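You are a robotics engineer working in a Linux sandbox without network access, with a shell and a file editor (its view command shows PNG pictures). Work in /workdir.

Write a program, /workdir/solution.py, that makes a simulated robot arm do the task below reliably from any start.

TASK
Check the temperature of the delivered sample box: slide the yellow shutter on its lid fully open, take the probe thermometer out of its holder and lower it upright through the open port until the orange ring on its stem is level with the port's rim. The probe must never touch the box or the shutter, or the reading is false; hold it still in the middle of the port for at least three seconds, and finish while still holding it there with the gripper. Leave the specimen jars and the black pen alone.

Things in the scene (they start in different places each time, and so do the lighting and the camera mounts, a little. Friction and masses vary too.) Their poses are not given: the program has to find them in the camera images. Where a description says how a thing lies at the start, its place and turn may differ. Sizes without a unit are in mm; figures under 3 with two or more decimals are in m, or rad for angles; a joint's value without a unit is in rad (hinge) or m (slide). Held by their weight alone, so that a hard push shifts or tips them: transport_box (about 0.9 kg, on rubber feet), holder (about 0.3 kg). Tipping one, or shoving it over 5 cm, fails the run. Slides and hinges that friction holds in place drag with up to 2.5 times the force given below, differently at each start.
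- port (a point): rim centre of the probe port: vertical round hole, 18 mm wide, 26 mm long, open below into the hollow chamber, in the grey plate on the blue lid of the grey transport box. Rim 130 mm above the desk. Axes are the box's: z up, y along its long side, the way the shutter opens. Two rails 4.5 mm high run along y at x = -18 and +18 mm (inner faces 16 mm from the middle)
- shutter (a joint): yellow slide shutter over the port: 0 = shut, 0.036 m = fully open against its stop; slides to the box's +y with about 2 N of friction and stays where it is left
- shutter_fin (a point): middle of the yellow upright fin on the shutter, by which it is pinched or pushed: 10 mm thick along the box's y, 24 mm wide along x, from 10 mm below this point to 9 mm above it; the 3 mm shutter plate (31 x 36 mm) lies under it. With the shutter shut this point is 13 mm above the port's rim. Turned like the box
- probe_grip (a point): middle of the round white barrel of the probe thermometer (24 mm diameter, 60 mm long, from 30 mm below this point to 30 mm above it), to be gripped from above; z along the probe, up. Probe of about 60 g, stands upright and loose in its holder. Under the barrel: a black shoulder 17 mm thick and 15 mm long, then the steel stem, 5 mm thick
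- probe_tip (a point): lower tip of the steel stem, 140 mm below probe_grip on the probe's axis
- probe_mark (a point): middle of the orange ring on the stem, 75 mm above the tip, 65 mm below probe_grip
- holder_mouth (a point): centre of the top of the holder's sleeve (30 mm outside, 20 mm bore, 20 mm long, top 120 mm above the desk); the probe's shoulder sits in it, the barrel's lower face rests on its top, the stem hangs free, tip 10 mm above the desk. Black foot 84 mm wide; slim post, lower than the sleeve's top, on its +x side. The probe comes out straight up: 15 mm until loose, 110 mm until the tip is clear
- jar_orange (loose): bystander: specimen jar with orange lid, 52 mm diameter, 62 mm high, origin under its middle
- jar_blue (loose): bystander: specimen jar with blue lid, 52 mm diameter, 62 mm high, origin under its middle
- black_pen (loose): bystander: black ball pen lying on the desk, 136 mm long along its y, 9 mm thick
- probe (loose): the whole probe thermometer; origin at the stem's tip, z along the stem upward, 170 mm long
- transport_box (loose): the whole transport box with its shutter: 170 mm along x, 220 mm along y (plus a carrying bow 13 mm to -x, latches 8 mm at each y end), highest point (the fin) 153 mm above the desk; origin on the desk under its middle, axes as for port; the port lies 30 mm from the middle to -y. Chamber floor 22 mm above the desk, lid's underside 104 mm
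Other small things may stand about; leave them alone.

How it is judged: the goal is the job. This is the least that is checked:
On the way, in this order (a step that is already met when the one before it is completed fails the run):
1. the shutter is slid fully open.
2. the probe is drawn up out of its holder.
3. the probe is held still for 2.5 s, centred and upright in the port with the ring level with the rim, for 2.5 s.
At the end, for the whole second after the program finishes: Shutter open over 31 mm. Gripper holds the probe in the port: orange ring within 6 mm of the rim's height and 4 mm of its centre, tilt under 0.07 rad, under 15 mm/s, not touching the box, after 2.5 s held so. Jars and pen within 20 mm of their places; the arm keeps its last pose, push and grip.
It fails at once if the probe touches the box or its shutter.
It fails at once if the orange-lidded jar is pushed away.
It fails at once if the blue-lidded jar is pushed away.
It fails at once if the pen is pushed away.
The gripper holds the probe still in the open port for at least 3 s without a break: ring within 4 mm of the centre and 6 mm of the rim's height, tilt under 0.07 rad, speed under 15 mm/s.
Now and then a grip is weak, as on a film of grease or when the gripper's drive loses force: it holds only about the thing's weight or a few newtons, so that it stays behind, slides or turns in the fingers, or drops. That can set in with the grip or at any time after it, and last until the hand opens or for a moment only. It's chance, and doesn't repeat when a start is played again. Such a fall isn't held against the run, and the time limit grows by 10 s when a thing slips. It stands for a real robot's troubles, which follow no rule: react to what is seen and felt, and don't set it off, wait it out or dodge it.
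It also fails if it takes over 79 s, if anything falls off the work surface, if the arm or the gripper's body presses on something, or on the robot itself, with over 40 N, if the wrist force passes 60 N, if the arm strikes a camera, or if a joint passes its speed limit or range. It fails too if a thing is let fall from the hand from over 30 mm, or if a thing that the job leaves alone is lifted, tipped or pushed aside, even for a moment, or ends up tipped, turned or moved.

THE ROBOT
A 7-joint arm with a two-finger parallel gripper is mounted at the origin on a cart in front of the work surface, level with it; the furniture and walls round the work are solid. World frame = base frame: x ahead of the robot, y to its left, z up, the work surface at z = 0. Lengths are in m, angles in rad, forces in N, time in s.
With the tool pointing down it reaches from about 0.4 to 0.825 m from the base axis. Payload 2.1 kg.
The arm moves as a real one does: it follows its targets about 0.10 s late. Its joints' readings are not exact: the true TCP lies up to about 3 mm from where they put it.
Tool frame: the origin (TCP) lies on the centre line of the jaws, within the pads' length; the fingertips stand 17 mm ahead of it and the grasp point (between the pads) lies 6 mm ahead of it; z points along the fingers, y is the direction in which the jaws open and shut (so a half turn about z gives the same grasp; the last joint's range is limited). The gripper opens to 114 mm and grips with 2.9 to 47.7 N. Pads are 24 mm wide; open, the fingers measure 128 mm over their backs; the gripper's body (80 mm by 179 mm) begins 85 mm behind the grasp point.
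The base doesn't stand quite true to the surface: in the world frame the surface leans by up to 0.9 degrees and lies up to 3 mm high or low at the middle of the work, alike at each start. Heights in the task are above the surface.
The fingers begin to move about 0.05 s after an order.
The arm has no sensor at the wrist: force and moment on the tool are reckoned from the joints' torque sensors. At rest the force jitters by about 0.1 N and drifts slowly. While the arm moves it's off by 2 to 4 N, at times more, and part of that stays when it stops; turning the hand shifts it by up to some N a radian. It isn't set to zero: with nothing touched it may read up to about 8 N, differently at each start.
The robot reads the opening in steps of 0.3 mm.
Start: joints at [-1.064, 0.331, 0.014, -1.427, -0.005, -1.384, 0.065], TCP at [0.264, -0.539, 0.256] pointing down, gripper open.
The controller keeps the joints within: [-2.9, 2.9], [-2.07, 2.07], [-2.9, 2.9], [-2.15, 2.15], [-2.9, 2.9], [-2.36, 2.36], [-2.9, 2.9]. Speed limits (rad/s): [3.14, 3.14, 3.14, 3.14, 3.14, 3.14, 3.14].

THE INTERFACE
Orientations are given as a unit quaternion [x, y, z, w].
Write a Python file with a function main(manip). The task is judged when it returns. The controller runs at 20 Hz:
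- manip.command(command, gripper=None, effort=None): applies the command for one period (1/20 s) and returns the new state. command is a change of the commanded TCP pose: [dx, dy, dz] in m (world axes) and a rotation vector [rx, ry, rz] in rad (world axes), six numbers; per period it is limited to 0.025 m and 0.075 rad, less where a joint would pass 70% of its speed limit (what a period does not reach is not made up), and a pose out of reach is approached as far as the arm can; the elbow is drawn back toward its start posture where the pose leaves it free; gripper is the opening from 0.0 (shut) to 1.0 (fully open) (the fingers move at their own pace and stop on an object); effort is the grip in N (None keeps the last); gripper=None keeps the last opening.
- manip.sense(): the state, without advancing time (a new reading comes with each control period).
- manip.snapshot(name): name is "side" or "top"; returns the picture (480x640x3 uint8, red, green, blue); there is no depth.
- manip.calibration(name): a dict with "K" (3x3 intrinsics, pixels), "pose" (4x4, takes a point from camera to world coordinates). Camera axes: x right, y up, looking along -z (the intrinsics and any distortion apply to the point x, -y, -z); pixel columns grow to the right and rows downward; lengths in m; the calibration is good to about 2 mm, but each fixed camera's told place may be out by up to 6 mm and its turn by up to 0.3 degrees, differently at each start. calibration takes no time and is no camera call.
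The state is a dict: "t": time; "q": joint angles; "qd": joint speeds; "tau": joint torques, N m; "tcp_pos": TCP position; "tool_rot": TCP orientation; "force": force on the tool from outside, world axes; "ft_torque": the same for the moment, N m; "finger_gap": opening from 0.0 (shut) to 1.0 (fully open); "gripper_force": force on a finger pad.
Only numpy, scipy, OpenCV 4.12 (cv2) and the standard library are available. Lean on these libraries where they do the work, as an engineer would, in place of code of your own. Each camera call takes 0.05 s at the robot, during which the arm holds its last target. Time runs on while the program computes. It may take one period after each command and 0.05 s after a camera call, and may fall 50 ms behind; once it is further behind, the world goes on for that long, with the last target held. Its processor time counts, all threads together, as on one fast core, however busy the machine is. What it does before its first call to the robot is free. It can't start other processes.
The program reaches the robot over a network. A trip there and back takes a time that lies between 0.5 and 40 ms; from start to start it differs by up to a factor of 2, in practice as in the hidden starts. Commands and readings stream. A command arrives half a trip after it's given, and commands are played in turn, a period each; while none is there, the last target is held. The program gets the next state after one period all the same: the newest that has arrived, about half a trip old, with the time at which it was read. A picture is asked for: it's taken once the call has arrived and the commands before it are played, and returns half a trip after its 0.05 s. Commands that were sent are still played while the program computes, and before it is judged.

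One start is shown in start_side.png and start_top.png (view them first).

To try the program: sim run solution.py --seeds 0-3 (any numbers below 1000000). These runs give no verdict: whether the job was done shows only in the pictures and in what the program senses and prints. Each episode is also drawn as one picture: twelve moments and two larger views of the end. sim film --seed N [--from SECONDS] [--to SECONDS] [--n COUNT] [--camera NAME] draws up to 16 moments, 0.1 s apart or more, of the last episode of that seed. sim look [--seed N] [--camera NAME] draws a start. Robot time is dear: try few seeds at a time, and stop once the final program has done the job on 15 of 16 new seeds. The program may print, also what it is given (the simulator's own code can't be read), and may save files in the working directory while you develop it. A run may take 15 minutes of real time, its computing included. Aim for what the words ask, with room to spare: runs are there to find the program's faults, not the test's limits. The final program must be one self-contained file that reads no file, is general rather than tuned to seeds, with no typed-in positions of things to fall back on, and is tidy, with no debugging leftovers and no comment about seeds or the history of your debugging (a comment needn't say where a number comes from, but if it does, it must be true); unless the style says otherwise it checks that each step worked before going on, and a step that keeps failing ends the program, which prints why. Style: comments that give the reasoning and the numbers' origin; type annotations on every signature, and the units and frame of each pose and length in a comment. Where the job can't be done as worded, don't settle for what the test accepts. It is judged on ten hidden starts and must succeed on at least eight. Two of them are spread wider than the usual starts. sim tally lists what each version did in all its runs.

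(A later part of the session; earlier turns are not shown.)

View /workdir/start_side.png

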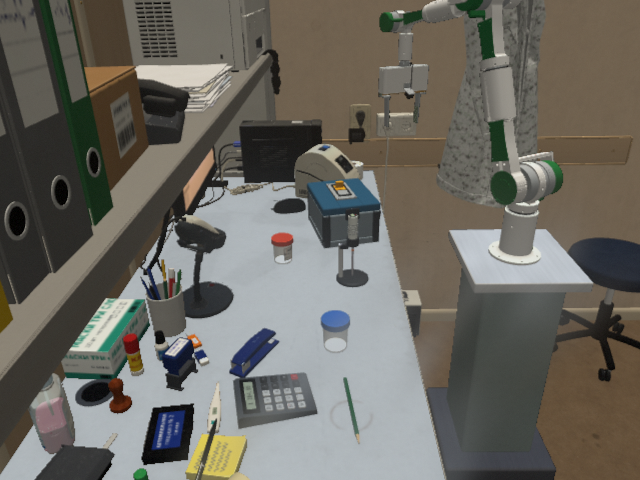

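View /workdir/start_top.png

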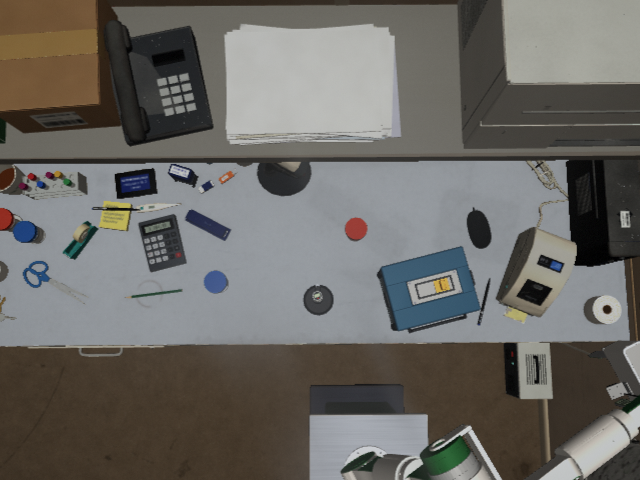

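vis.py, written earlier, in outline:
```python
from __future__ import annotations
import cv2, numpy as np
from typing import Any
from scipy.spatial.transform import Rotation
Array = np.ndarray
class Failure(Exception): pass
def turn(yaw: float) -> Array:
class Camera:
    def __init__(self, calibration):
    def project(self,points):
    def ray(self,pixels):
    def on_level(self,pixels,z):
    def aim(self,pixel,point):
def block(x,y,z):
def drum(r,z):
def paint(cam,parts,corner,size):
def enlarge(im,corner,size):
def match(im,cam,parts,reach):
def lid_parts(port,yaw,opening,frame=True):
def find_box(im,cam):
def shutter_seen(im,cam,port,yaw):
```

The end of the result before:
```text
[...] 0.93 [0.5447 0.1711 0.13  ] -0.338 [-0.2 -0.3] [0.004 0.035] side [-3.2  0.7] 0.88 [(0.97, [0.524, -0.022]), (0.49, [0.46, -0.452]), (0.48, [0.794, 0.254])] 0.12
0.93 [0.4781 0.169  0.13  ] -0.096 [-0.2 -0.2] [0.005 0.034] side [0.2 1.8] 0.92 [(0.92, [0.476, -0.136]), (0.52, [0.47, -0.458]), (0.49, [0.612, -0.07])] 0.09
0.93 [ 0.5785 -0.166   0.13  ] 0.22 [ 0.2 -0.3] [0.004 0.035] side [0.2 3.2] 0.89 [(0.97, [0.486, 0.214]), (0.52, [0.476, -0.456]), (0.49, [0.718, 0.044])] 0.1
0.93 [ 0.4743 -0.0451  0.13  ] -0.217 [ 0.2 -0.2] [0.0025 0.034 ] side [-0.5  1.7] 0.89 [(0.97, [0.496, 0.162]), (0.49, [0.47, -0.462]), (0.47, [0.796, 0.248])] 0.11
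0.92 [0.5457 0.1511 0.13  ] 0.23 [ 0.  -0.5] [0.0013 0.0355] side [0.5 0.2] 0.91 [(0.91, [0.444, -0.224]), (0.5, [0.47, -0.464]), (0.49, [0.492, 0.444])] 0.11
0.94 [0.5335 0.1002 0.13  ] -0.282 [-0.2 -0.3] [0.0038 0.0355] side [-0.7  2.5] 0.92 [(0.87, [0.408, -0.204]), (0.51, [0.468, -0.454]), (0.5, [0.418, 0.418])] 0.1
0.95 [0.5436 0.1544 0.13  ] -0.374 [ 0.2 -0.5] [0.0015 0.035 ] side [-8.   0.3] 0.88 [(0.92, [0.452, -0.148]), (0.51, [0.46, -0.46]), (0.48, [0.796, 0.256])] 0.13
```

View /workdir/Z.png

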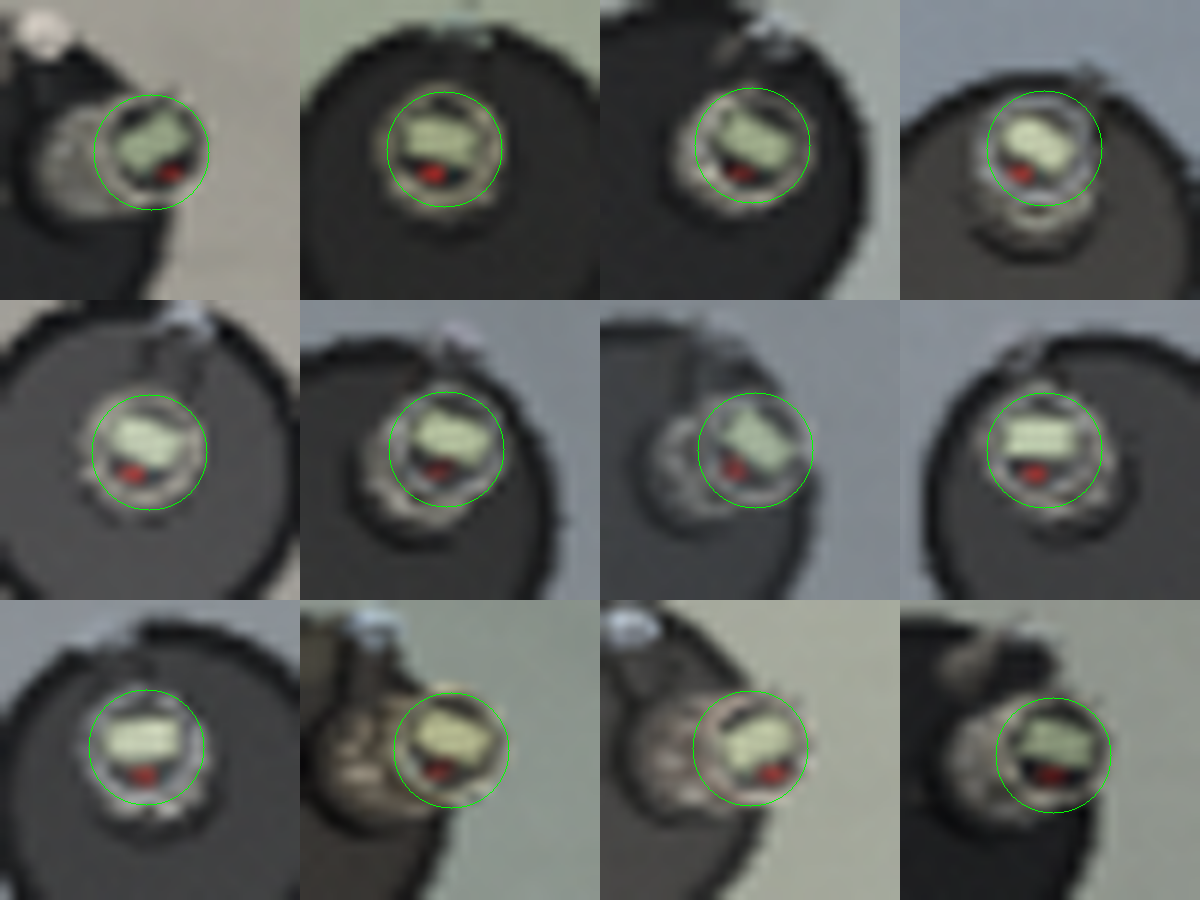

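```bash
cd /workdir; cat > exp_body.py <<'E'

import pickle
DT=.05
def down(yaw): return Rotation.from_euler('z',yaw)*Rotation.from_euler('x',np.pi)
class Arm:
    def __init__(s,m):
        s.m=m;s.s=m.sense();s.p=s.s['tcp_pos'].copy();s.r=Rotation.from_quat(s.s['tool_rot']);s.log=[];s.tag='';s.pics=[]
    def step(s,dp=np.zeros(3),dr=np.zeros(3),g=None,e=None):
        s.s=s.m.command(np.r_[dp,dr],g,e);s.log.append((s.tag,s.p.copy(),s.r.as_quat(),s.s))
    def wait(s,t,**k):
        for _ in range(round(t/DT)):s.step(**k)
    def move(s,p,r=None,v=.25,**k):
        r=s.r if r is None else r
        d=p-s.p;w=(r*s.r.inv()).as_rotvec();T=max(np.linalg.norm(d)/v,np.linalg.norm(w)/.7,.4)
        u=np.linspace(0,1,int(T/DT)+2);f=np.diff(u**3*(10-15*u+6*u*u))
        for a in f:
            s.p=s.p+a*d;s.r=Rotation.from_rotvec(a*w)*s.r;s.step(a*d,a*w,**k)
    def settle(s,n=2):
        for i in range(n):
            s.wait(.35);e=s.p-s.s['tcp_pos'];w=(s.r*Rotation.from_quat(s.s['tool_rot']).inv()).as_rotvec()
            print(s.tag,'err',(e*1e3).round(2),(w*1e3).round(1))
            for j in range(3):s.step(e/3,w/3)
        s.wait(.35);e=s.p-s.s['tcp_pos'];print('   final',(e*1e3).round(2),s.s['force'].round(1),s.s['t'])
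    def pic(s,n):
        s.pics.append((s.tag,n,s.m.snapshot(n),s.s))
def main(m):
    top=Camera(m.calibration('top'));side=Camera(m.calibration('side'));im=m.snapshot('top');ims=m.snapshot('side')
    sc,port,yaw,_=find_box(im,top);foot=find_probe(im,top)[0][1];op=shutter_seen(im,top,port,yaw)[0]
    a=Arm(m);R=turn(yaw);B=lambda x,y,z:port+R@np.array([x,y,z])/1000
    try:
        a.tag='go';a.move(np.array([.45,-.3,.29]),down(-.5),v=.2);a.move(B(-55,0,130),down(yaw),g=0.,v=.2);a.move(B(-55,0,17+12));a.settle()
        a.tag='z';f0=a.s['force'][2]
        for i in range(70):
            d=np.array([0,0,-.0004]);a.p=a.p+d;a.step(d)
            if a.s['force'][2]-f0>9:break
        a.wait(.4);zl=a.s['tcp_pos'][2]-.017;print('lid z',zl);port[2]=zl+.003
        a.tag='up';a.move(B(-55,0,60),g=1.);a.move(B(0,22,60));a.wait(.5);a.move(B(0,22,17+9),v=.06);a.settle()
        a.tag='touch1';a.wait(1.5,g=0.,e=2.9);a.tag='touch1b';a.wait(1.,e=6);a.wait(.5,g=1.)
        a.tag='mv';a.move(B(0,52,26));a.settle();a.tag='push';a.wait(1.5,g=0.,e=6);a.tag='push3';a.wait(.5,e=2.9);a.pic('side');a.wait(.5,g=1.)
        a.tag='turn';a.move(B(0,36,70));sg=1 if np.arctan2(port[1],port[0])>yaw else -1
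        a.move(B(20,36,70),down(yaw+sg*np.pi/2));a.move(B(20,36,26));a.settle();a.tag='x1';a.wait(1.2,g=0.,e=2.9);a.pic('side');a.wait(.6,g=1.)
        a.tag='mv';a.move(B(-20,36,26));a.settle();a.tag='x2';a.wait(1.2,g=0.,e=2.9);a.pic('side');a.wait(.6,g=1.)
        a.tag='away';a.move(B(0,36,150));a.move(np.r_[foot[:2],.28],down(0));a.settle();a.pic('side');a.pic('top')
    finally:
        pickle.dump(dict(log=a.log,pics=a.pics,port=port,yaw=yaw,foot=foot,ctop=m.calibration('top'),cside=m.calibration('side'),im=im,ims=ims),open('data/exp.pkl','wb'))
E
cat vis.py exp_body.py > exp.py; sim run exp.py --seeds 2 --film
cat > lg.py <<'E'
import pickle,sys,numpy as np
np.set_printoptions(suppress=True,linewidth=200)
d=pickle.load(open('data/exp.pkl','rb'))
for tag,p,r,s in d['log']:
    if tag in sys.argv[1:]:print(tag,round(s['t'],2),(p*1e3).round(1),((s['tcp_pos']-p)*1e3).round(2),s['force'].round(1),round(s['finger_gap']*114,1),round(s['gripper_force'],1))
E
python3 lg.py z touch1 touch1b push push3 x1 x2
```

```text
seed 2: ran (34.94 s, 0.12 s of it while the program computed)
  peaks (forces smoothed over 0.04 s; joint_speed as a share of its limit): {'wrist_N': 12.51, 'joint_speed': 0.41}
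  printed:
    go err [ 0.56  3.22 -5.21] [7.5 7.5 3.2]
    go err [ 0.13 -1.4   0.86] [-1.3  1.  -2.4]
       final [ 1.03 -1.49 -0.24] [ 0.3  1.4 -2.4] 6.2
    lid z 0.12579028134313125
    up err [ 0.23  0.23 -0.44] [ 0.8 -1.3  0.2]
    up err [0.25 0.16 0.22] [ 0.2 -0.6  0. ]
       final [0.42 0.19 0.38] [ 1.3  0.6 -1.1] 12.4
    mv err [-0.37 -0.1   0.02] [-0.7  0.8  0. ]
    mv err [ 0.22  0.3  -0.1 ] [ 0.8 -0.6  0.1]
       final [ 0.21 -0.17  0.05] [ 0.6  0.6 -3.1] 17.2
    turn err [-0.04 -0.35 -0.16] [-0.   0.6 -0.3]
    turn err [0.88 0.42 1.01] [ 0.9 -2.   0.1]
       final [-0.71 -0.3  -0.76] [-3.   3.  -1.7] 24.2667
    mv err [-0.74  0.09 -0.7 ] [0.1 0.4 1.5]
    mv err [ 0.03  0.   -0.05] [-0.7  0.7 -0.7]
       final [ 0.84 -0.01 -0.2 ] [-2.9  1.3 -2.5] 27.9333
    away err [-0.38 -0.35 -0.06] [-0.   1.1  0. ]
    away err [ 0.12 -0.05  0.  ] [ 0.1 -0.3 -0.5]
       final [0.02 0.01 0.  ] [-1.7  1.2 -2.6] 33.5
seed 2 drawn, picture: /workdir/pics/film_13_2.png
1 run
z 6.25 [503.5 214.1 158.6] [-0.88  1.04  0.64] [ 1.   1.1 -2.6] 0.6 0.0
z 6.3 [503.5 214.1 158.2] [-0.78  0.64  0.97] [ 1.5 -0.  -3. ] 0.6 0.0
z 6.35 [503.5 214.1 157.8] [-0.85  0.26  1.09] [ 1.2  0.1 -3.1] 0.6 0.0
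z 6.4 [503.5 214.1 157.4] [-0.89 -0.01  1.09] [ 0.8  0.6 -2.8] 0.6 0.0
z 6.45 [503.5 214.1 157. ] [-0.79 -0.15  1.06] [-0.1  0.9 -2.7] 0.6 0.0
z 6.5 [503.5 214.1 156.6] [-0.73 -0.26  1.04] [-0.9  0.3 -3.3] 0.6 0.0
z 6.55 [503.5 214.1 156.2] [-0.68 -0.33  1.02] [-0.6  0.4 -2.8] 0.6 0.0
z 6.6 [503.5 214.1 155.8] [-0.64 -0.39  1.02] [-1.1  0.5 -2.8] 0.6 0.0
z 6.65 [503.5 214.1 155.4] [-0.61 -0.42  1.01] [-0.9  1.3 -2.4] 0.6 0.0
z 6.7 [503.5 214.1 155. ] [-0.58 -0.44  1.01] [-0.3  0.6 -2.8] 0.6 0.0
z 6.75 [503.5 214.1 154.6] [-0.56 -0.45  1.02] [ 0.5  1.1 -2.8] 0.6 0.0
z 6.8 [503.5 214.1 154.2] [-0.54 -0.44  1.03] [ 0.9  0.6 -3. ] 0.6 0.0
z 6.85 [503.5 214.1 153.8] [-0.52 -0.44  1.04] [ 0.8  0.8 -2.2] 0.6 0.0
z 6.9 [503.5 214.1 153.4] [-0.5  -0.43  1.05] [ 0.5  1.2 -2.3] 0.6 0.0
z 6.95 [503.5 214.1 153. ] [-0.48 -0.41  1.07] [ 0.3  1.5 -2.1] 0.6 0.0
z 7.0 [503.5 214.1 152.6] [-0.46 -0.4   1.09] [ 0.1  0.9 -1.5] 0.6 0.0
z 7.05 [503.5 214.1 152.2] [-0.43 -0.38  1.11] [-0.1  0.8 -1.4] 0.6 0.0
z 7.1 [503.5 214.1 151.8] [-0.4  -0.36  1.13] [-0.7  0.4 -1.7] 0.6 0.0
z 7.15 [503.5 214.1 151.4] [-0.37 -0.34  1.16] [-0.2  1.3 -1.3] 0.6 0.0
z 7.2 [503.5 214.1 151. ] [-0.33 -0.32  1.19] [-1.6  1.3 -1.1] 0.6 0.0
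z 7.25 [503.5 214.1 150.6] [-0.3  -0.29  1.22] [-2.   1.2 -1.2] 0.6 0.0
z 7.3 [503.5 214.1 150.2] [-0.25 -0.27  1.26] [-1.6  1.  -1.1] 0.6 0.0
z 7.35 [503.5 214.1 149.8] [-0.21 -0.25  1.3 ] [-1.7  2.  -1.5] 0.6 0.0
z 7.4 [503.5 214.1 149.4] [-0.16 -0.22  1.34] [-1.3  2.3 -1.3] 0.6 0.0
z 7.45 [503.5 214.1 149. ] [-0.11 -0.2   1.38] [-1.2  2.  -1.8] 0.6 0.0
z 7.5 [503.5 214.1 148.6] [-0.06 -0.17  1.43] [-1.7  2.1 -1.8] 0.6 0.0
z 7.55 [503.5 214.1 148.2] [-0.   -0.14  1.48] [-1.9  1.3 -1.6] 0.6 0.0
z 7.6 [503.5 214.1 147.8] [ 0.05 -0.11  1.53] [-1.4  1.4 -1.4] 0.6 0.0
z 7.65 [503.5 214.1 147.4] [ 0.11 -0.08  1.58] [-1.8  1.1 -2. ] 0.6 0.0
z 7.7 [503.5 214.1 147. ] [ 0.18 -0.05  1.64] [-1.1  0.9 -2.7] 0.6 0.0
z 7.75 [503.5 214.1 146.6] [ 0.25 -0.02  1.69] [-0.9  0.9 -2.7] 0.6 0.0
z 7.8 [503.5 214.1 146.2] [0.31 0.01 1.75] [-1.3  1.5 -2.9] 0.6 0.0
z 7.85 [503.5 214.1 145.8] [0.39 0.05 1.81] [-1.3  1.4 -2.6] 0.6 0.0
z 7.9 [503.5 214.1 145.4] [0.46 0.09 1.88] [-1.3  0.7 -2.8] 0.6 0.0
z 7.95 [503.5 214.1 145. ] [0.54 0.12 1.94] [-1.1  0.3 -2.1] 0.6 0.0
z 8.0 [503.5 214.1 144.6] [0.62 0.16 2.01] [-0.4  0.1 -2. ] 0.6 0.0
z 8.05 [503.5 214.1 144.2] [0.64 0.17 2.02] [ 0.1  1.1 -1.7] 0.6 0.0
z 8.1 [503.5 214.1 143.8] [0.42 0.07 1.85] [-0.3  0.8 -0.9] 0.6 0.0
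z 8.15 [503.5 214.1 143.4] [ 0.24 -0.02  1.69] [-0.5  0.7 -1.1] 0.6 0.0
z 8.2 [503.5 214.1 143. ] [ 0.09 -0.1   1.55] [-0.2  1.2 -1.7] 0.6 0.0
z 8.25 [503.5 214.1 142.6] [-0.04 -0.17  1.44] [-0.9  1.4 -1.5] 0.6 0.0
z 8.3 [503.5 214.1 142.2] [-0.13 -0.22  1.35] [-0.7  1.6 -2. ] 0.6 0.0
z 8.35 [503.5 214.1 141.8] [-0.2  -0.25  1.29] [-0.4  1.1 -1. ] 0.6 0.6
z 8.4 [503.5 214.1 141.4] [-0.21 -0.25  1.63] [-0.4  1.1  0.8] 0.6 1.4
z 8.45 [503.5 214.1 141. ] [-0.23 -0.25  2.  ] [0.2 1.  2. ] 0.6 2.0
z 8.5 [503.5 214.1 140.6] [-0.24 -0.25  2.35] [0.2 0.9 3.7] 0.6 2.9
z 8.55 [503.5 214.1 140.2] [-0.25 -0.25  2.71] [-0.1  0.9  5.2] 0.6 3.7
z 8.6 [503.5 214.1 139.8] [-0.26 -0.26  3.08] [-0.1  0.9  6.5] 0.6 4.3
z 8.65 [503.5 214.1 139.4] [-0.27 -0.26  3.45] [-0.1  0.8  7.9] 0.6 5.0
z 8.7 [503.5 214.1 139.4] [-0.28 -0.26  3.42] [-0.3  0.9  9.1] 0.6 5.6
z 8.75 [503.5 214.1 139.4] [-0.29 -0.26  3.41] [-0.2  0.9  9.6] 0.6 5.9
z 8.8 [503.5 214.1 139.4] [-0.29 -0.27  3.4 ] [0.  0.7 9.9] 0.6 6.1
z 8.85 [503.5 214.1 139.4] [-0.3  -0.27  3.39] [ 0.1  0.9 10.3] 0.6 6.2
z 8.9 [503.5 214.1 139.4] [-0.31 -0.27  3.39] [ 0.4  0.9 10.4] 0.6 6.4
z 8.95 [503.5 214.1 139.4] [-0.31 -0.27  3.39] [ 0.4  0.9 10.2] 0.6 6.3
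z 9.0 [503.5 214.1 139.4] [-0.31 -0.27  3.39] [ 0.4  0.9 10.2] 0.6 6.3
z 9.05 [503.5 214.1 139.4] [-0.31 -0.27  3.39] [ 0.4  0.8 10.2] 0.6 6.3
touch1 12.45 [562.6 217.3 154.8] [-0.43 -0.2  -0.4 ] [ 1.2  0.7 -1.2] 114.0 0.0
touch1 12.5 [562.6 217.3 154.8] [-0.45 -0.21 -0.41] [ 1.3  0.4 -1.3] 112.6 0.0
touch1 12.55 [562.6 217.3 154.8] [-0.46 -0.21 -0.42] [ 1.2  0.5 -1.3] 107.7 0.0
touch1 12.6 [562.6 217.3 154.8] [-0.47 -0.22 -0.44] [ 1.1  0.4 -1.4] 101.4 0.0
touch1 12.65 [562.6 217.3 154.8] [-0.48 -0.22 -0.45] [ 1.   0.4 -1.2] 95.0 0.0
touch1 12.7 [562.6 217.3 154.8] [-0.49 -0.23 -0.46] [ 1.1  0.2 -1. ] 88.2 0.0
touch1 12.75 [562.6 217.3 154.8] [-0.5  -0.23 -0.47] [ 1.2  0.4 -1.2] 81.6 0.0
touch1 12.8 [562.6 217.3 154.8] [-0.51 -0.24 -0.48] [ 1.1  0.5 -1.2] 74.7 0.0
touch1 12.85 [562.6 217.3 154.8] [-0.53 -0.24 -0.5 ] [ 0.8  0.3 -0.9] 68.1 0.0
touch1 12.9 [562.6 217.3 154.8] [-0.54 -0.25 -0.51] [ 0.9  0.4 -1.1] 61.2 0.0
touch1 12.95 [562.6 217.3 154.8] [-0.55 -0.25 -0.52] [ 1.1  0.2 -1.1] 54.3 0.0
touch1 13.0 [562.6 217.3 154.8] [-0.83 -0.83 -0.5 ] [ 1.5 -1.2 -2.9] 47.7 0.5
touch1 13.05 [562.6 217.3 154.8] [-2.23 -3.76 -0.49] [ 0.5 -0.1 -3.9] 40.8 1.2
touch1 13.1 [562.6 217.3 154.8] [-2.62 -6.31 -0.52] [-3.4 -2.5 -2.2] 34.2 2.1
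touch1 13.15 [562.6 217.3 154.8] [-2.24 -7.75 -0.46] [-4.9 -2.6 -2.1] 27.3 1.9
touch1 13.2 [562.6 217.3 154.8] [-0.92 -7.74 -0.37] [-4.3 -1.1 -5. ] 20.7 2.1
touch1 13.25 [562.6 217.3 154.8] [-0.18 -7.95 -0.35] [-3.  -2.3 -2.8] 13.8 2.0
touch1 13.3 [562.6 217.3 154.8] [ 0.25 -7.37 -0.34] [-2.  -2.  -3.1] 10.1 2.9
touch1 13.35 [562.6 217.3 154.8] [ 0.41 -6.82 -0.35] [-1.5 -3.5 -3.1] 10.1 2.9
touch1 13.4 [562.6 217.3 154.8] [ 0.49 -6.55 -0.34] [-1.8 -4.6 -3. ] 10.1 2.9
touch1 13.45 [562.6 217.3 154.8] [ 0.75 -5.64 -0.31] [-2.1 -4.7 -3.9] 10.1 2.9
touch1 13.5 [562.6 217.3 154.8] [ 0.89 -4.85 -0.3 ] [-1.5 -4.3 -4. ] 10.1 2.9
touch1 13.55 [562.6 217.3 154.8] [ 0.86 -3.63 -0.29] [-1.4 -3.5 -4.7] 10.1 2.9
touch1 13.6 [562.6 217.3 154.8] [ 0.72 -2.29 -0.28] [ 0.3 -3.  -5.9] 10.1 2.9
touch1 13.65 [562.6 217.3 154.8] [ 0.55 -1.26 -0.28] [ 2.2 -2.1 -6. ] 10.1 2.9
touch1 13.7 [562.6 217.3 154.8] [ 0.45 -0.71 -0.28] [ 2.2 -2.9 -6.5] 10.1 2.9
touch1 13.75 [562.6 217.3 154.8] [ 0.39 -0.45 -0.28] [ 2.  -2.7 -6.9] 10.1 2.9
touch1 13.8 [562.6 217.3 154.8] [ 0.35 -0.27 -0.28] [ 2.5 -2.9 -7.4] 10.1 2.9
touch1 13.85 [562.6 217.3 154.8] [ 0.3  -0.08 -0.27] [ 2.7 -3.5 -7.2] 10.1 2.9
touch1 13.9 [562.6 217.3 154.8] [ 0.25  0.13 -0.27] [ 2.8 -2.9 -7.3] 10.1 2.9
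touch1b 13.95 [562.6 217.3 154.8] [ 0.2   0.31 -0.28] [ 2.6 -2.9 -7.7] 10.1 6.0
touch1b 14.0 [562.6 217.3 154.8] [ 0.17  0.42 -0.28] [ 2.3 -2.8 -8. ] 10.1 6.0
touch1b 14.05 [562.6 217.3 154.8] [ 0.15  0.47 -0.28] [ 2.7 -2.6 -8.1] 10.1 6.0
touch1b 14.1 [562.6 217.3 154.8] [ 0.11  0.56 -0.27] [ 2.7 -2.6 -8.3] 10.1 6.0
touch1b 14.15 [562.6 217.3 154.8] [ 0.    0.82 -0.27] [ 3.1 -2.2 -8.2] 10.1 6.0
touch1b 14.2 [562.6 217.3 154.8] [-0.07  0.99 -0.27] [ 3.3 -2.2 -8.3] 10.1 6.0
touch1b 14.25 [562.6 217.3 154.8] [-0.1   1.04 -0.26] [ 3.6 -2.1 -8.6] 10.1 6.0
touch1b 14.3 [562.6 217.3 154.8] [-0.14  1.11 -0.26] [ 3.4 -1.5 -8.5] 10.1 6.0
touch1b 14.35 [562.6 217.3 154.8] [-0.19  1.19 -0.26] [ 3.2 -1.6 -8.8] 10.1 6.0
touch1b 14.4 [562.6 217.3 154.8] [-0.22  1.24 -0.26] [ 3.3 -1.6 -8.6] 10.1 6.0
touch1b 14.45 [562.6 217.3 154.8] [-0.23  1.26 -0.26] [ 3.3 -1.5 -8.8] 10.1 6.0
touch1b 14.5 [562.6 217.3 154.8] [-0.24  1.29 -0.26] [ 3.3 -1.7 -8.9] 10.1 6.0
touch1b 14.55 [562.6 217.3 154.8] [-0.26  1.32 -0.26] [ 3.2 -1.4 -8.9] 10.1 6.0
touch1b 14.6 [562.6 217.3 154.8] [-0.28  1.34 -0.25] [ 3.4 -1.1 -8.8] 10.1 6.0
touch1b 14.65 [562.6 217.3 154.8] [-0.29  1.37 -0.25] [ 3.6 -1.3 -8.8] 10.1 6.0
touch1b 14.7 [562.6 217.3 154.8] [-0.3   1.39 -0.25] [ 3.4 -1.3 -9.1] 10.1 6.0
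touch1b 14.75 [562.6 217.3 154.8] [-0.3   1.39 -0.25] [ 3.5 -1.2 -9.2] 10.1 6.0
touch1b 14.8 [562.6 217.3 154.8] [-0.3   1.39 -0.25] [ 3.2 -1.1 -9.3] 10.1 6.0
touch1b 14.85 [562.6 217.3 154.8] [-0.3   1.39 -0.25] [ 3.2 -1.1 -9.2] 10.1 6.0
touch1b 14.9 [562.6 217.3 154.8] [-0.3   1.39 -0.25] [ 3.3 -1.1 -9.2] 10.1 6.0
touch1b 14.95 [562.6 217.3 154.8] [-0.3   1.39 -0.25] [ 3.3 -1.  -9.3] 10.1 6.0
touch1b 15.0 [562.6 217.3 154.8] [-0.91  2.31  0.31] [ 0.6 -0.4 -4.5] 11.5 0.5
touch1b 15.05 [562.6 217.3 154.8] [-0.72  4.5   0.77] [ 0.2  1.  -3.3] 16.4 0.0
touch1b 15.1 [562.6 217.3 154.8] [-0.33  7.06  1.  ] [-1.8  1.  -3.7] 22.4 0.0
touch1b 15.15 [562.6 217.3 154.8] [0.06 9.04 1.13] [-2.4  1.1 -2.6] 29.0 0.0
touch1b 15.2 [562.6 217.3 154.8] [0.44 7.53 1.18] [-1.5  0.5 -3.3] 35.6 0.0
touch1b 15.25 [562.6 217.3 154.8] [0.22 5.62 1.26] [ 1.   1.4 -3.6] 42.5 0.0
touch1b 15.3 [562.6 217.3 154.8] [0.1  3.96 1.33] [ 0.6  2.6 -3.8] 49.4 0.0
touch1b 15.35 [562.6 217.3 154.8] [0.22 2.47 1.36] [ 0.9  2.3 -3.3] 56.0 0.0
touch1b 15.4 [562.6 217.3 154.8] [0.15 2.11 1.45] [ 1.4  2.6 -2.3] 62.9 0.0
push 17.25 [572.3 245.7 154.8] [-0.19  0.18 -0.05] [ 0.6  0.5 -3.2] 114.0 0.0
push 17.3 [572.3 245.7 154.8] [-0.18  0.18 -0.05] [ 0.5  0.5 -3.2] 112.6 0.0
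push 17.35 [572.3 245.7 154.8] [-0.17  0.19 -0.04] [ 0.5  0.7 -3. ] 107.7 0.0
push 17.4 [572.3 245.7 154.8] [-0.16  0.19 -0.04] [ 0.4  0.6 -3.2] 101.4 0.0
push 17.45 [572.3 245.7 154.8] [-0.16  0.19 -0.04] [ 0.5  0.6 -3.3] 95.0 0.0
push 17.5 [572.3 245.7 154.8] [-0.16  0.19 -0.04] [ 0.7  0.5 -3.4] 88.2 0.0
push 17.55 [572.3 245.7 154.8] [-0.15  0.19 -0.04] [ 0.4  0.6 -3.4] 81.6 0.0
push 17.6 [572.3 245.7 154.8] [-0.15  0.19 -0.04] [ 0.6  0.5 -3.3] 74.7 0.0
push 17.65 [572.3 245.7 154.8] [-0.16  0.16 -0.04] [ 1.1  1.4 -3.4] 68.1 0.9
push 17.7 [572.3 245.7 154.8] [-1.81 -2.64 -0.01] [-0.2 -1.1 -3.6] 61.2 1.1
push 17.75 [572.3 245.7 154.8] [-2.13 -5.36 -0.12] [-3.8 -0.7 -3.6] 54.3 2.1
push 17.8 [572.3 245.7 154.8] [-1.87 -6.73 -0.03] [-5.9 -1.8 -2.4] 47.7 2.0
push 17.85 [572.3 245.7 154.8] [-0.8  -7.06  0.02] [-3.7 -2.1 -4. ] 40.8 2.1
push 17.9 [572.3 245.7 154.8] [ 0.23 -6.92  0.05] [-3.3 -1.4 -4.5] 34.2 1.8
push 17.95 [572.3 245.7 154.8] [ 0.69 -7.49  0.07] [-3.2 -2.9 -4.2] 27.3 1.9
push 18.0 [572.3 245.7 154.8] [ 1.09 -6.92  0.1 ] [-1.3 -2.7 -4. ] 20.7 2.1
push 18.05 [572.3 245.7 154.8] [ 1.22 -6.23  0.1 ] [-0.9 -4.  -2.5] 13.8 2.1
push 18.1 [572.3 245.7 154.8] [ 1.39 -5.51  0.1 ] [-0.8 -3.7 -2.1] 10.1 6.0
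push 18.15 [572.3 245.7 154.8] [ 1.6  -4.79  0.09] [ 0.3 -3.8 -1.7] 10.1 6.0
push 18.2 [572.3 245.7 154.8] [ 1.74 -4.29  0.11] [ 1.  -3.6 -1.1] 10.1 6.0
push 18.25 [572.3 245.7 154.8] [ 1.87 -3.81  0.12] [ 1.6 -3.6 -1. ] 10.1 6.0
push 18.3 [572.3 245.7 154.8] [ 1.85 -3.34  0.11] [ 1.5 -3.3 -1.7] 10.1 6.0
push 18.35 [572.3 245.7 154.8] [ 1.55 -2.49  0.1 ] [ 1.7 -3.2 -1.5] 10.1 6.0
push 18.4 [572.3 245.7 154.8] [ 1.33 -1.77  0.09] [ 0.9 -3.1 -1.5] 10.1 6.0
push 18.45 [572.3 245.7 154.8] [ 1.25 -1.52  0.09] [ 0.7 -3.5 -1.2] 10.1 6.0
push 18.5 [572.3 245.7 154.8] [ 1.24 -1.5   0.09] [ 0.7 -3.4 -1.3] 10.1 6.0
push 18.55 [572.3 245.7 154.8] [ 1.24 -1.48  0.09] [ 0.7 -3.6 -1.6] 10.1 6.0
push 18.6 [572.3 245.7 154.8] [ 1.23 -1.46  0.1 ] [ 1.1 -3.6 -1.6] 10.1 6.0
push 18.65 [572.3 245.7 154.8] [ 1.23 -1.47  0.1 ] [ 1.1 -3.6 -1.4] 10.1 6.0
push 18.7 [572.3 245.7 154.8] [ 1.23 -1.46  0.1 ] [ 1.  -3.8 -1.4] 10.1 6.0
push3 18.75 [572.3 245.7 154.8] [ 1.24 -1.38  0.12] [ 1.1 -3.3 -1.7] 10.1 2.9
push3 18.8 [572.3 245.7 154.8] [ 1.24 -1.37  0.12] [ 1.2 -2.9 -1.6] 10.1 2.9
push3 18.85 [572.3 245.7 154.8] [ 1.24 -1.37  0.12] [ 1.3 -3.  -1.6] 10.1 2.9
push3 18.9 [572.3 245.7 154.8] [ 1.24 -1.37  0.12] [ 1.2 -2.8 -1.6] 10.1 2.9
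push3 18.95 [572.3 245.7 154.8] [ 1.25 -1.37  0.12] [ 1.2 -2.7 -1.6] 10.1 2.9
push3 19.0 [572.3 245.7 154.8] [ 1.24 -1.37  0.12] [ 1.1 -2.8 -1.6] 10.1 2.9
push3 19.05 [572.3 245.7 154.8] [ 1.24 -1.37  0.12] [ 1.2 -2.8 -1.6] 10.1 2.9
push3 19.1 [572.3 245.7 154.8] [ 1.24 -1.37  0.12] [ 1.  -2.8 -1.5] 10.1 2.9
push3 19.15 [572.3 245.7 154.8] [ 1.24 -1.37  0.12] [ 1.1 -2.8 -1.5] 10.1 2.9
push3 19.2 [572.3 245.7 154.8] [ 1.24 -1.37  0.12] [ 1.1 -2.8 -1.5] 10.1 2.9
push3 19.32 [572.3 245.7 154.8] [ 1.24 -1.37  0.12] [ 1.3 -2.7 -1.4] 10.1 2.9
push3 19.37 [572.3 245.7 154.8] [ 1.23 -0.63  0.1 ] [ 1.4 -2.2 -2.4] 11.5 1.4
push3 19.42 [572.3 245.7 154.8] [ 0.11  2.19 -0.05] [ 0.8 -2.  -3.9] 16.4 0.4
push3 19.47 [572.3 245.7 154.8] [-1.64  5.97 -0.34] [ 2.1  0.2 -3.5] 22.7 0.4
push3 19.52 [572.3 245.7 154.8] [-2.79  9.73 -0.55] [ 0.2 -1.2 -2.9] 29.0 0.4
push3 19.57 [572.3 245.7 154.8] [-3.98 13.3  -0.65] [-1.7  1.6 -3.3] 35.9 0.0
push3 19.62 [572.3 245.7 154.8] [-4.63 14.89 -0.74] [-2.3  1.2 -2. ] 42.5 0.0
push3 19.67 [572.3 245.7 154.8] [-4.72 14.88 -0.73] [-1.3  0.2 -2.6] 49.4 0.0
push3 19.72 [572.3 245.7 154.8] [-4.9  14.65 -0.72] [-1.  -0.2 -2.4] 56.0 0.0
push3 19.77 [572.3 245.7 154.8] [-4.9  14.26 -0.71] [ 0.1  0.4 -2.8] 62.9 0.0
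x1 24.32 [586.1 224.1 154.8] [0.72 0.3  0.77] [-3.   2.8 -1.7] 114.0 0.0
x1 24.37 [586.1 224.1 154.8] [0.72 0.3  0.78] [-2.9  2.8 -1.6] 112.6 0.0
x1 24.42 [586.1 224.1 154.8] [0.72 0.3  0.78] [-3.   2.7 -1.5] 107.7 0.0
x1 24.47 [586.1 224.1 154.8] [0.73 0.3  0.79] [-2.9  2.7 -1.6] 101.4 0.0
x1 24.52 [586.1 224.1 154.8] [0.73 0.3  0.79] [-3.   2.8 -1.6] 95.0 0.0
x1 24.57 [586.1 224.1 154.8] [0.73 0.3  0.8 ] [-2.9  2.8 -1.5] 88.2 0.0
x1 24.62 [586.1 224.1 154.8] [0.73 0.3  0.8 ] [-2.9  2.7 -1.5] 81.6 0.0
x1 24.67 [586.1 224.1 154.8] [0.73 0.3  0.81] [-2.9  2.5 -1.5] 74.7 0.0
x1 24.72 [586.1 224.1 154.8] [0.73 0.3  0.81] [-2.9  2.6 -1.5] 68.1 0.0
x1 24.77 [586.1 224.1 154.8] [-2.27  0.77  0.59] [-6.   4.1 -2.1] 61.2 1.1
x1 24.82 [586.1 224.1 154.8] [-4.68  2.57  0.48] [-8.9  0.5 -1.5] 54.6 2.3
x1 24.87 [586.1 224.1 154.8] [-4.96  2.99  0.56] [-7.2  0.5  1.7] 51.4 2.9
x1 24.92 [586.1 224.1 154.8] [-4.88  2.9   0.72] [-7.9  1.7  1.8] 50.5 3.0
x1 24.97 [586.1 224.1 154.8] [-5.05  3.06  0.6 ] [-7.4  1.1  0.6] 50.8 2.9
x1 25.02 [586.1 224.1 154.8] [-5.11  3.05  0.6 ] [-7.4  1.4  0.9] 50.5 2.9
x1 25.07 [586.1 224.1 154.8] [-5.24  3.09  0.6 ] [-7.7  1.6  0.5] 50.3 2.9
x1 25.12 [586.1 224.1 154.8] [-5.33  3.12  0.53] [-7.2  1.9  0.9] 50.3 2.9
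x1 25.17 [586.1 224.1 154.8] [-5.44  3.15  0.45] [-6.9  1.9  0.2] 50.5 2.9
x1 25.22 [586.1 224.1 154.8] [-5.48  3.18  0.42] [-7.1  1.9 -0.1] 50.5 2.9
x1 25.27 [586.1 224.1 154.8] [-5.45  3.17  0.45] [-7.1  2.  -0.2] 50.3 2.9
x1 25.32 [586.1 224.1 154.8] [-5.43  3.16  0.48] [-7.4  1.9 -0.5] 50.3 2.9
x1 25.37 [586.1 224.1 154.8] [-5.42  3.15  0.49] [-7.3  1.9 -0.4] 50.3 2.9
x1 25.42 [586.1 224.1 154.8] [-5.42  3.15  0.49] [-7.3  1.9 -0.5] 50.3 2.9
x1 25.47 [586.1 224.1 154.8] [-5.42  3.15  0.48] [-7.5  2.  -0.4] 50.3 2.9
x1 25.58 [586.1 224.1 154.8] [-5.42  3.16  0.48] [-7.3  2.  -0.3] 50.3 2.9
x1 25.63 [586.1 224.1 154.8] [-5.03  3.03  0.45] [-6.4  2.1 -2.2] 52.0 2.4
x1 25.68 [586.1 224.1 154.8] [-3.15  2.42  0.46] [-5.1  1.  -3.4] 56.9 0.8
x1 25.73 [586.1 224.1 154.8] [-0.63  1.67  0.73] [-4.1  3.2 -3.7] 62.9 0.0
x1 25.78 [586.1 224.1 154.8] [1.8  1.19 0.97] [-2.5  2.9 -2.6] 69.5 0.0
x1 25.83 [586.1 224.1 154.8] [2.66 0.1  1.1 ] [-2.8  2.9 -2.8] 76.1 0.0
x1 25.88 [586.1 224.1 154.8] [ 2.58 -1.26  1.  ] [-2.5  2.2 -2.5] 83.0 0.0
x1 25.93 [586.1 224.1 154.8] [ 2.09 -1.39  0.91] [-1.4  2.5 -2.4] 89.6 0.0
x1 25.98 [586.1 224.1 154.8] [ 1.62 -1.06  0.82] [-1.4  2.9 -2.3] 96.5 0.0
x1 26.03 [586.1 224.1 154.8] [ 1.39 -0.76  0.76] [-0.9  2.7 -2.2] 103.1 0.0
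x1 26.08 [586.1 224.1 154.8] [ 1.31 -0.5   0.81] [-1.   1.9 -2.6] 109.7 0.0
x1 26.13 [586.1 224.1 154.8] [ 1.22 -0.29  0.85] [-0.7  1.6 -2.5] 112.6 0.0
x2 27.98 [548.2 237.  154.8] [-0.9  -0.03  0.21] [-2.5  1.5 -2.5] 114.0 0.0
x2 28.03 [548.2 237.  154.8] [-0.82 -0.    0.37] [-2.2  1.8 -3.1] 112.6 0.0
x2 28.08 [548.2 237.  154.8] [-0.6   0.09  0.61] [-2.2  2.3 -3.1] 107.7 0.0
x2 28.13 [548.2 237.  154.8] [-0.4   0.18  0.74] [-1.9  2.1 -2.8] 101.4 0.0
x2 28.18 [548.2 237.  154.8] [-0.28  0.24  0.69] [-2.2  2.  -2.6] 95.0 0.0
x2 28.23 [548.2 237.  154.8] [-0.2   0.29  0.58] [-2.5  2.  -2.5] 88.2 0.0
x2 28.28 [548.2 237.  154.8] [-0.16  0.3   0.47] [-2.7  1.6 -2.6] 81.6 0.0
x2 28.33 [548.2 237.  154.8] [-0.13  0.32  0.36] [-2.6  1.9 -2.7] 74.7 0.0
x2 28.38 [548.2 237.  154.8] [-0.09  0.33  0.27] [-2.4  1.8 -2.5] 68.1 0.0
x2 28.43 [548.2 237.  154.8] [1.08 0.22 0.22] [-0.6  1.  -3.8] 61.2 0.3
x2 28.48 [548.2 237.  154.8] [ 3.95 -0.57  0.44] [ 1.9  3.5 -6. ] 54.3 1.5
x2 28.53 [548.2 237.  154.8] [ 5.21 -1.    1.15] [ 1.5  1.7 -3.2] 47.7 2.0
x2 28.58 [548.2 237.  154.8] [ 6.21 -1.21  2.04] [ 2.7  2.1 -1.4] 41.1 2.6
x2 28.63 [548.2 237.  154.8] [ 7.4  -1.8   2.84] [4.2 3.2 0.5] 34.2 2.9
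x2 28.68 [548.2 237.  154.8] [ 8.44 -2.25  3.57] [5.  2.3 1.3] 28.4 3.0
x2 28.73 [548.2 237.  154.8] [ 8.82 -2.35  3.99] [4.8 1.9 1.3] 25.6 3.1
x2 28.78 [548.2 237.  154.8] [ 8.77 -2.31  4.01] [4.6 2.  1.3] 25.8 3.0
x2 28.83 [548.2 237.  154.8] [ 8.58 -2.22  3.93] [4.8 2.  1.3] 27.0 2.9
x2 28.88 [548.2 237.  154.8] [ 8.56 -2.18  3.97] [4.9 2.2 1.4] 26.7 3.0
x2 28.93 [548.2 237.  154.8] [ 8.63 -2.23  4.02] [4.8 2.5 1.4] 26.4 3.0
x2 28.98 [548.2 237.  154.8] [ 8.56 -2.22  4.  ] [4.7 2.7 1.3] 26.4 3.0
x2 29.03 [548.2 237.  154.8] [ 8.49 -2.18  3.99] [4.5 2.4 0.8] 26.7 3.0
x2 29.08 [548.2 237.  154.8] [ 8.48 -2.18  4.02] [4.7 2.1 1.2] 26.7 3.0
x2 29.13 [548.2 237.  154.8] [ 8.47 -2.19  4.04] [4.8 2.1 1.3] 26.4 3.0
x2 29.25 [548.2 237.  154.8] [ 8.38 -2.15  4.04] [4.4 1.8 1.1] 26.7 3.0
x2 29.3 [548.2 237.  154.8] [ 8.01 -2.02  3.94] [3.6 1.4 0. ] 28.4 2.7
x2 29.35 [548.2 237.  154.8] [ 7.05 -1.56  3.59] [ 2.4  2.5 -1.4] 33.3 2.3
x2 29.4 [548.2 237.  154.8] [ 5.64 -0.89  3.16] [ 0.7  1.3 -2.7] 39.3 1.9
x2 29.45 [548.2 237.  154.8] [ 4.24 -0.37  2.49] [ 0.6  0.3 -2.1] 45.9 1.7
x2 29.5 [548.2 237.  154.8] [ 3.02 -0.02  1.61] [ 0.5  0.1 -3. ] 52.6 1.6
x2 29.55 [548.2 237.  154.8] [1.75 0.34 0.78] [-0.1  1.4 -4.7] 59.4 1.4
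x2 29.6 [548.2 237.  154.8] [-0.81  1.75  0.42] [-2.   1.1 -1.5] 66.0 0.5
x2 29.65 [548.2 237.  154.8] [-2.33  2.44 -0.1 ] [-1.5  0.4 -3. ] 72.9 0.0
x2 29.7 [548.2 237.  154.8] [-3.09  2.91 -0.11] [-1.   1.1 -2.9] 79.5 0.0
x2 29.75 [548.2 237.  154.8] [-3.24  3.48 -0.19] [-2.6  1.1 -2.7] 86.4 0.0
x2 29.8 [548.2 237.  154.8] [-2.94  3.94 -0.18] [-3.   1.  -2.4] 93.0 0.0
```

View /workdir/pics/film_13_2.png

```bash
cd /workdir; cat > v3.py <<'E'
from vis import *
import pickle
d=pickle.load(open('data/exp.pkl','rb'));top=Camera(d['ctop']);side=Camera(d['cside'])
t=[]
for tag,n,im,s in d['pics']:
    c=side if n=='side' else top
    uv=np.round(c.project(d['port']+[0,0,.02])).astype(int)
    t.append(cv2.resize(im[uv[1]-45:uv[1]+45,uv[0]-45:uv[0]+45],None,fx=6,fy=6,interpolation=cv2.INTER_CUBIC))
t.append(cv2.resize(d['pics'][-1][2],(540,540)))
cv2.imwrite('Z.png',np.vstack([np.hstack(t[:3]),np.hstack(t[3:])])[...,::-1])
print(find_box(d['im'],top));r=find_box(d['pics'][-1][2],top);print(r,shutter_seen(d['pics'][-1][2],top,r[1],r[2]))
E
python3 v3.py
```

View /workdir/Z.png

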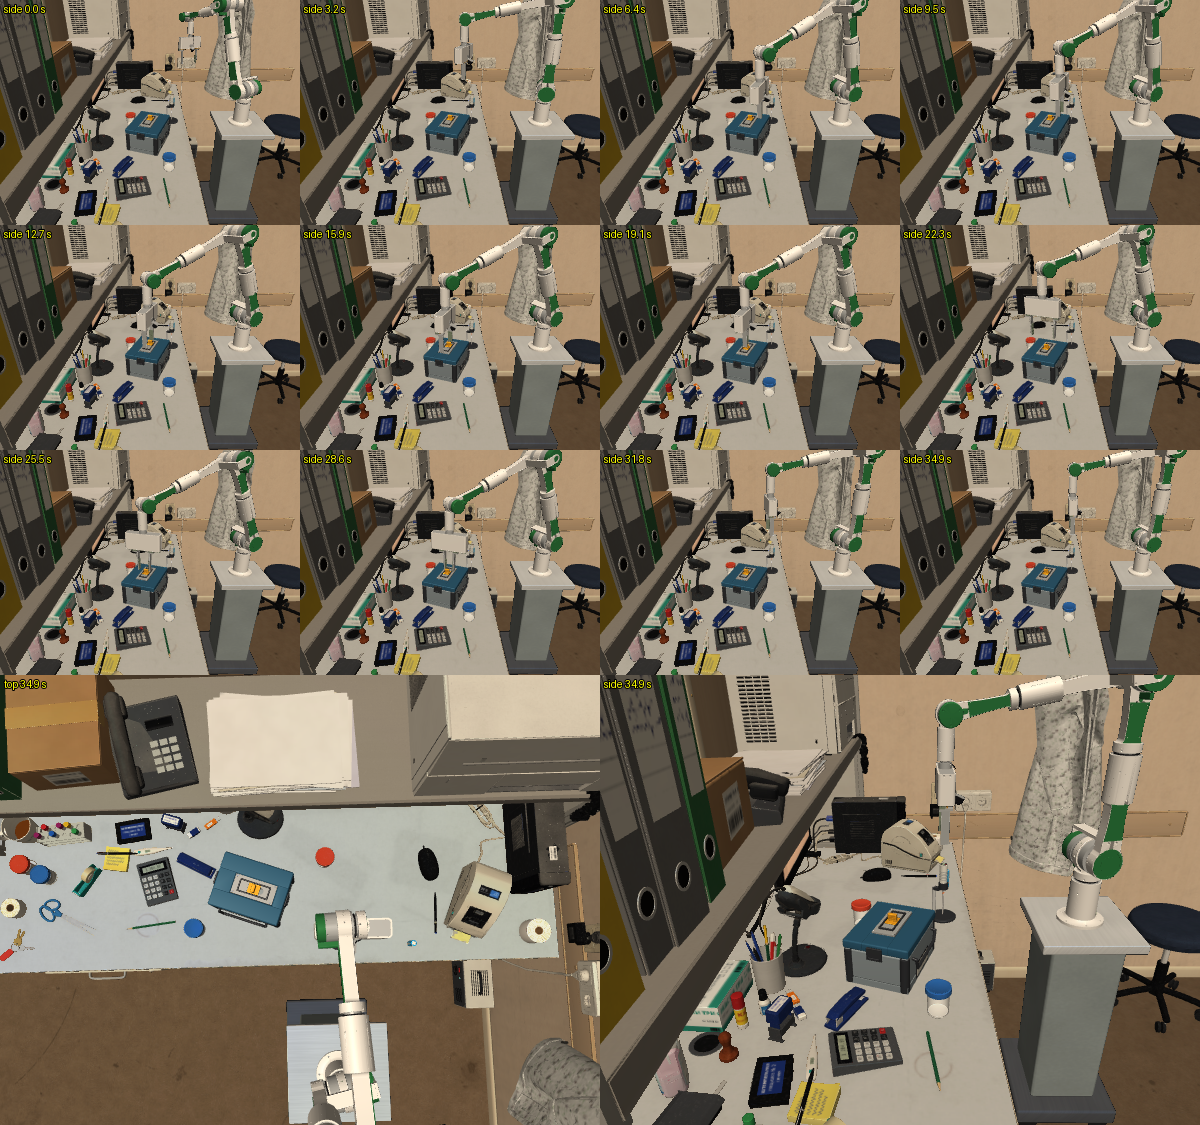

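```text
(0.947378396987915, array([0.55557145, 0.19643932, 0.13      ]), np.float64(-0.3274031654599434), array([ 0.        , -0.33333333]))
(0.8558934926986694, array([0.56953852, 0.22585444, 0.13      ]), np.float64(-0.3386418384181322), array([-0.16666667, -0.33333333])) (np.float64(0.02025000000000004), np.float64(0.03550000000000003))
```

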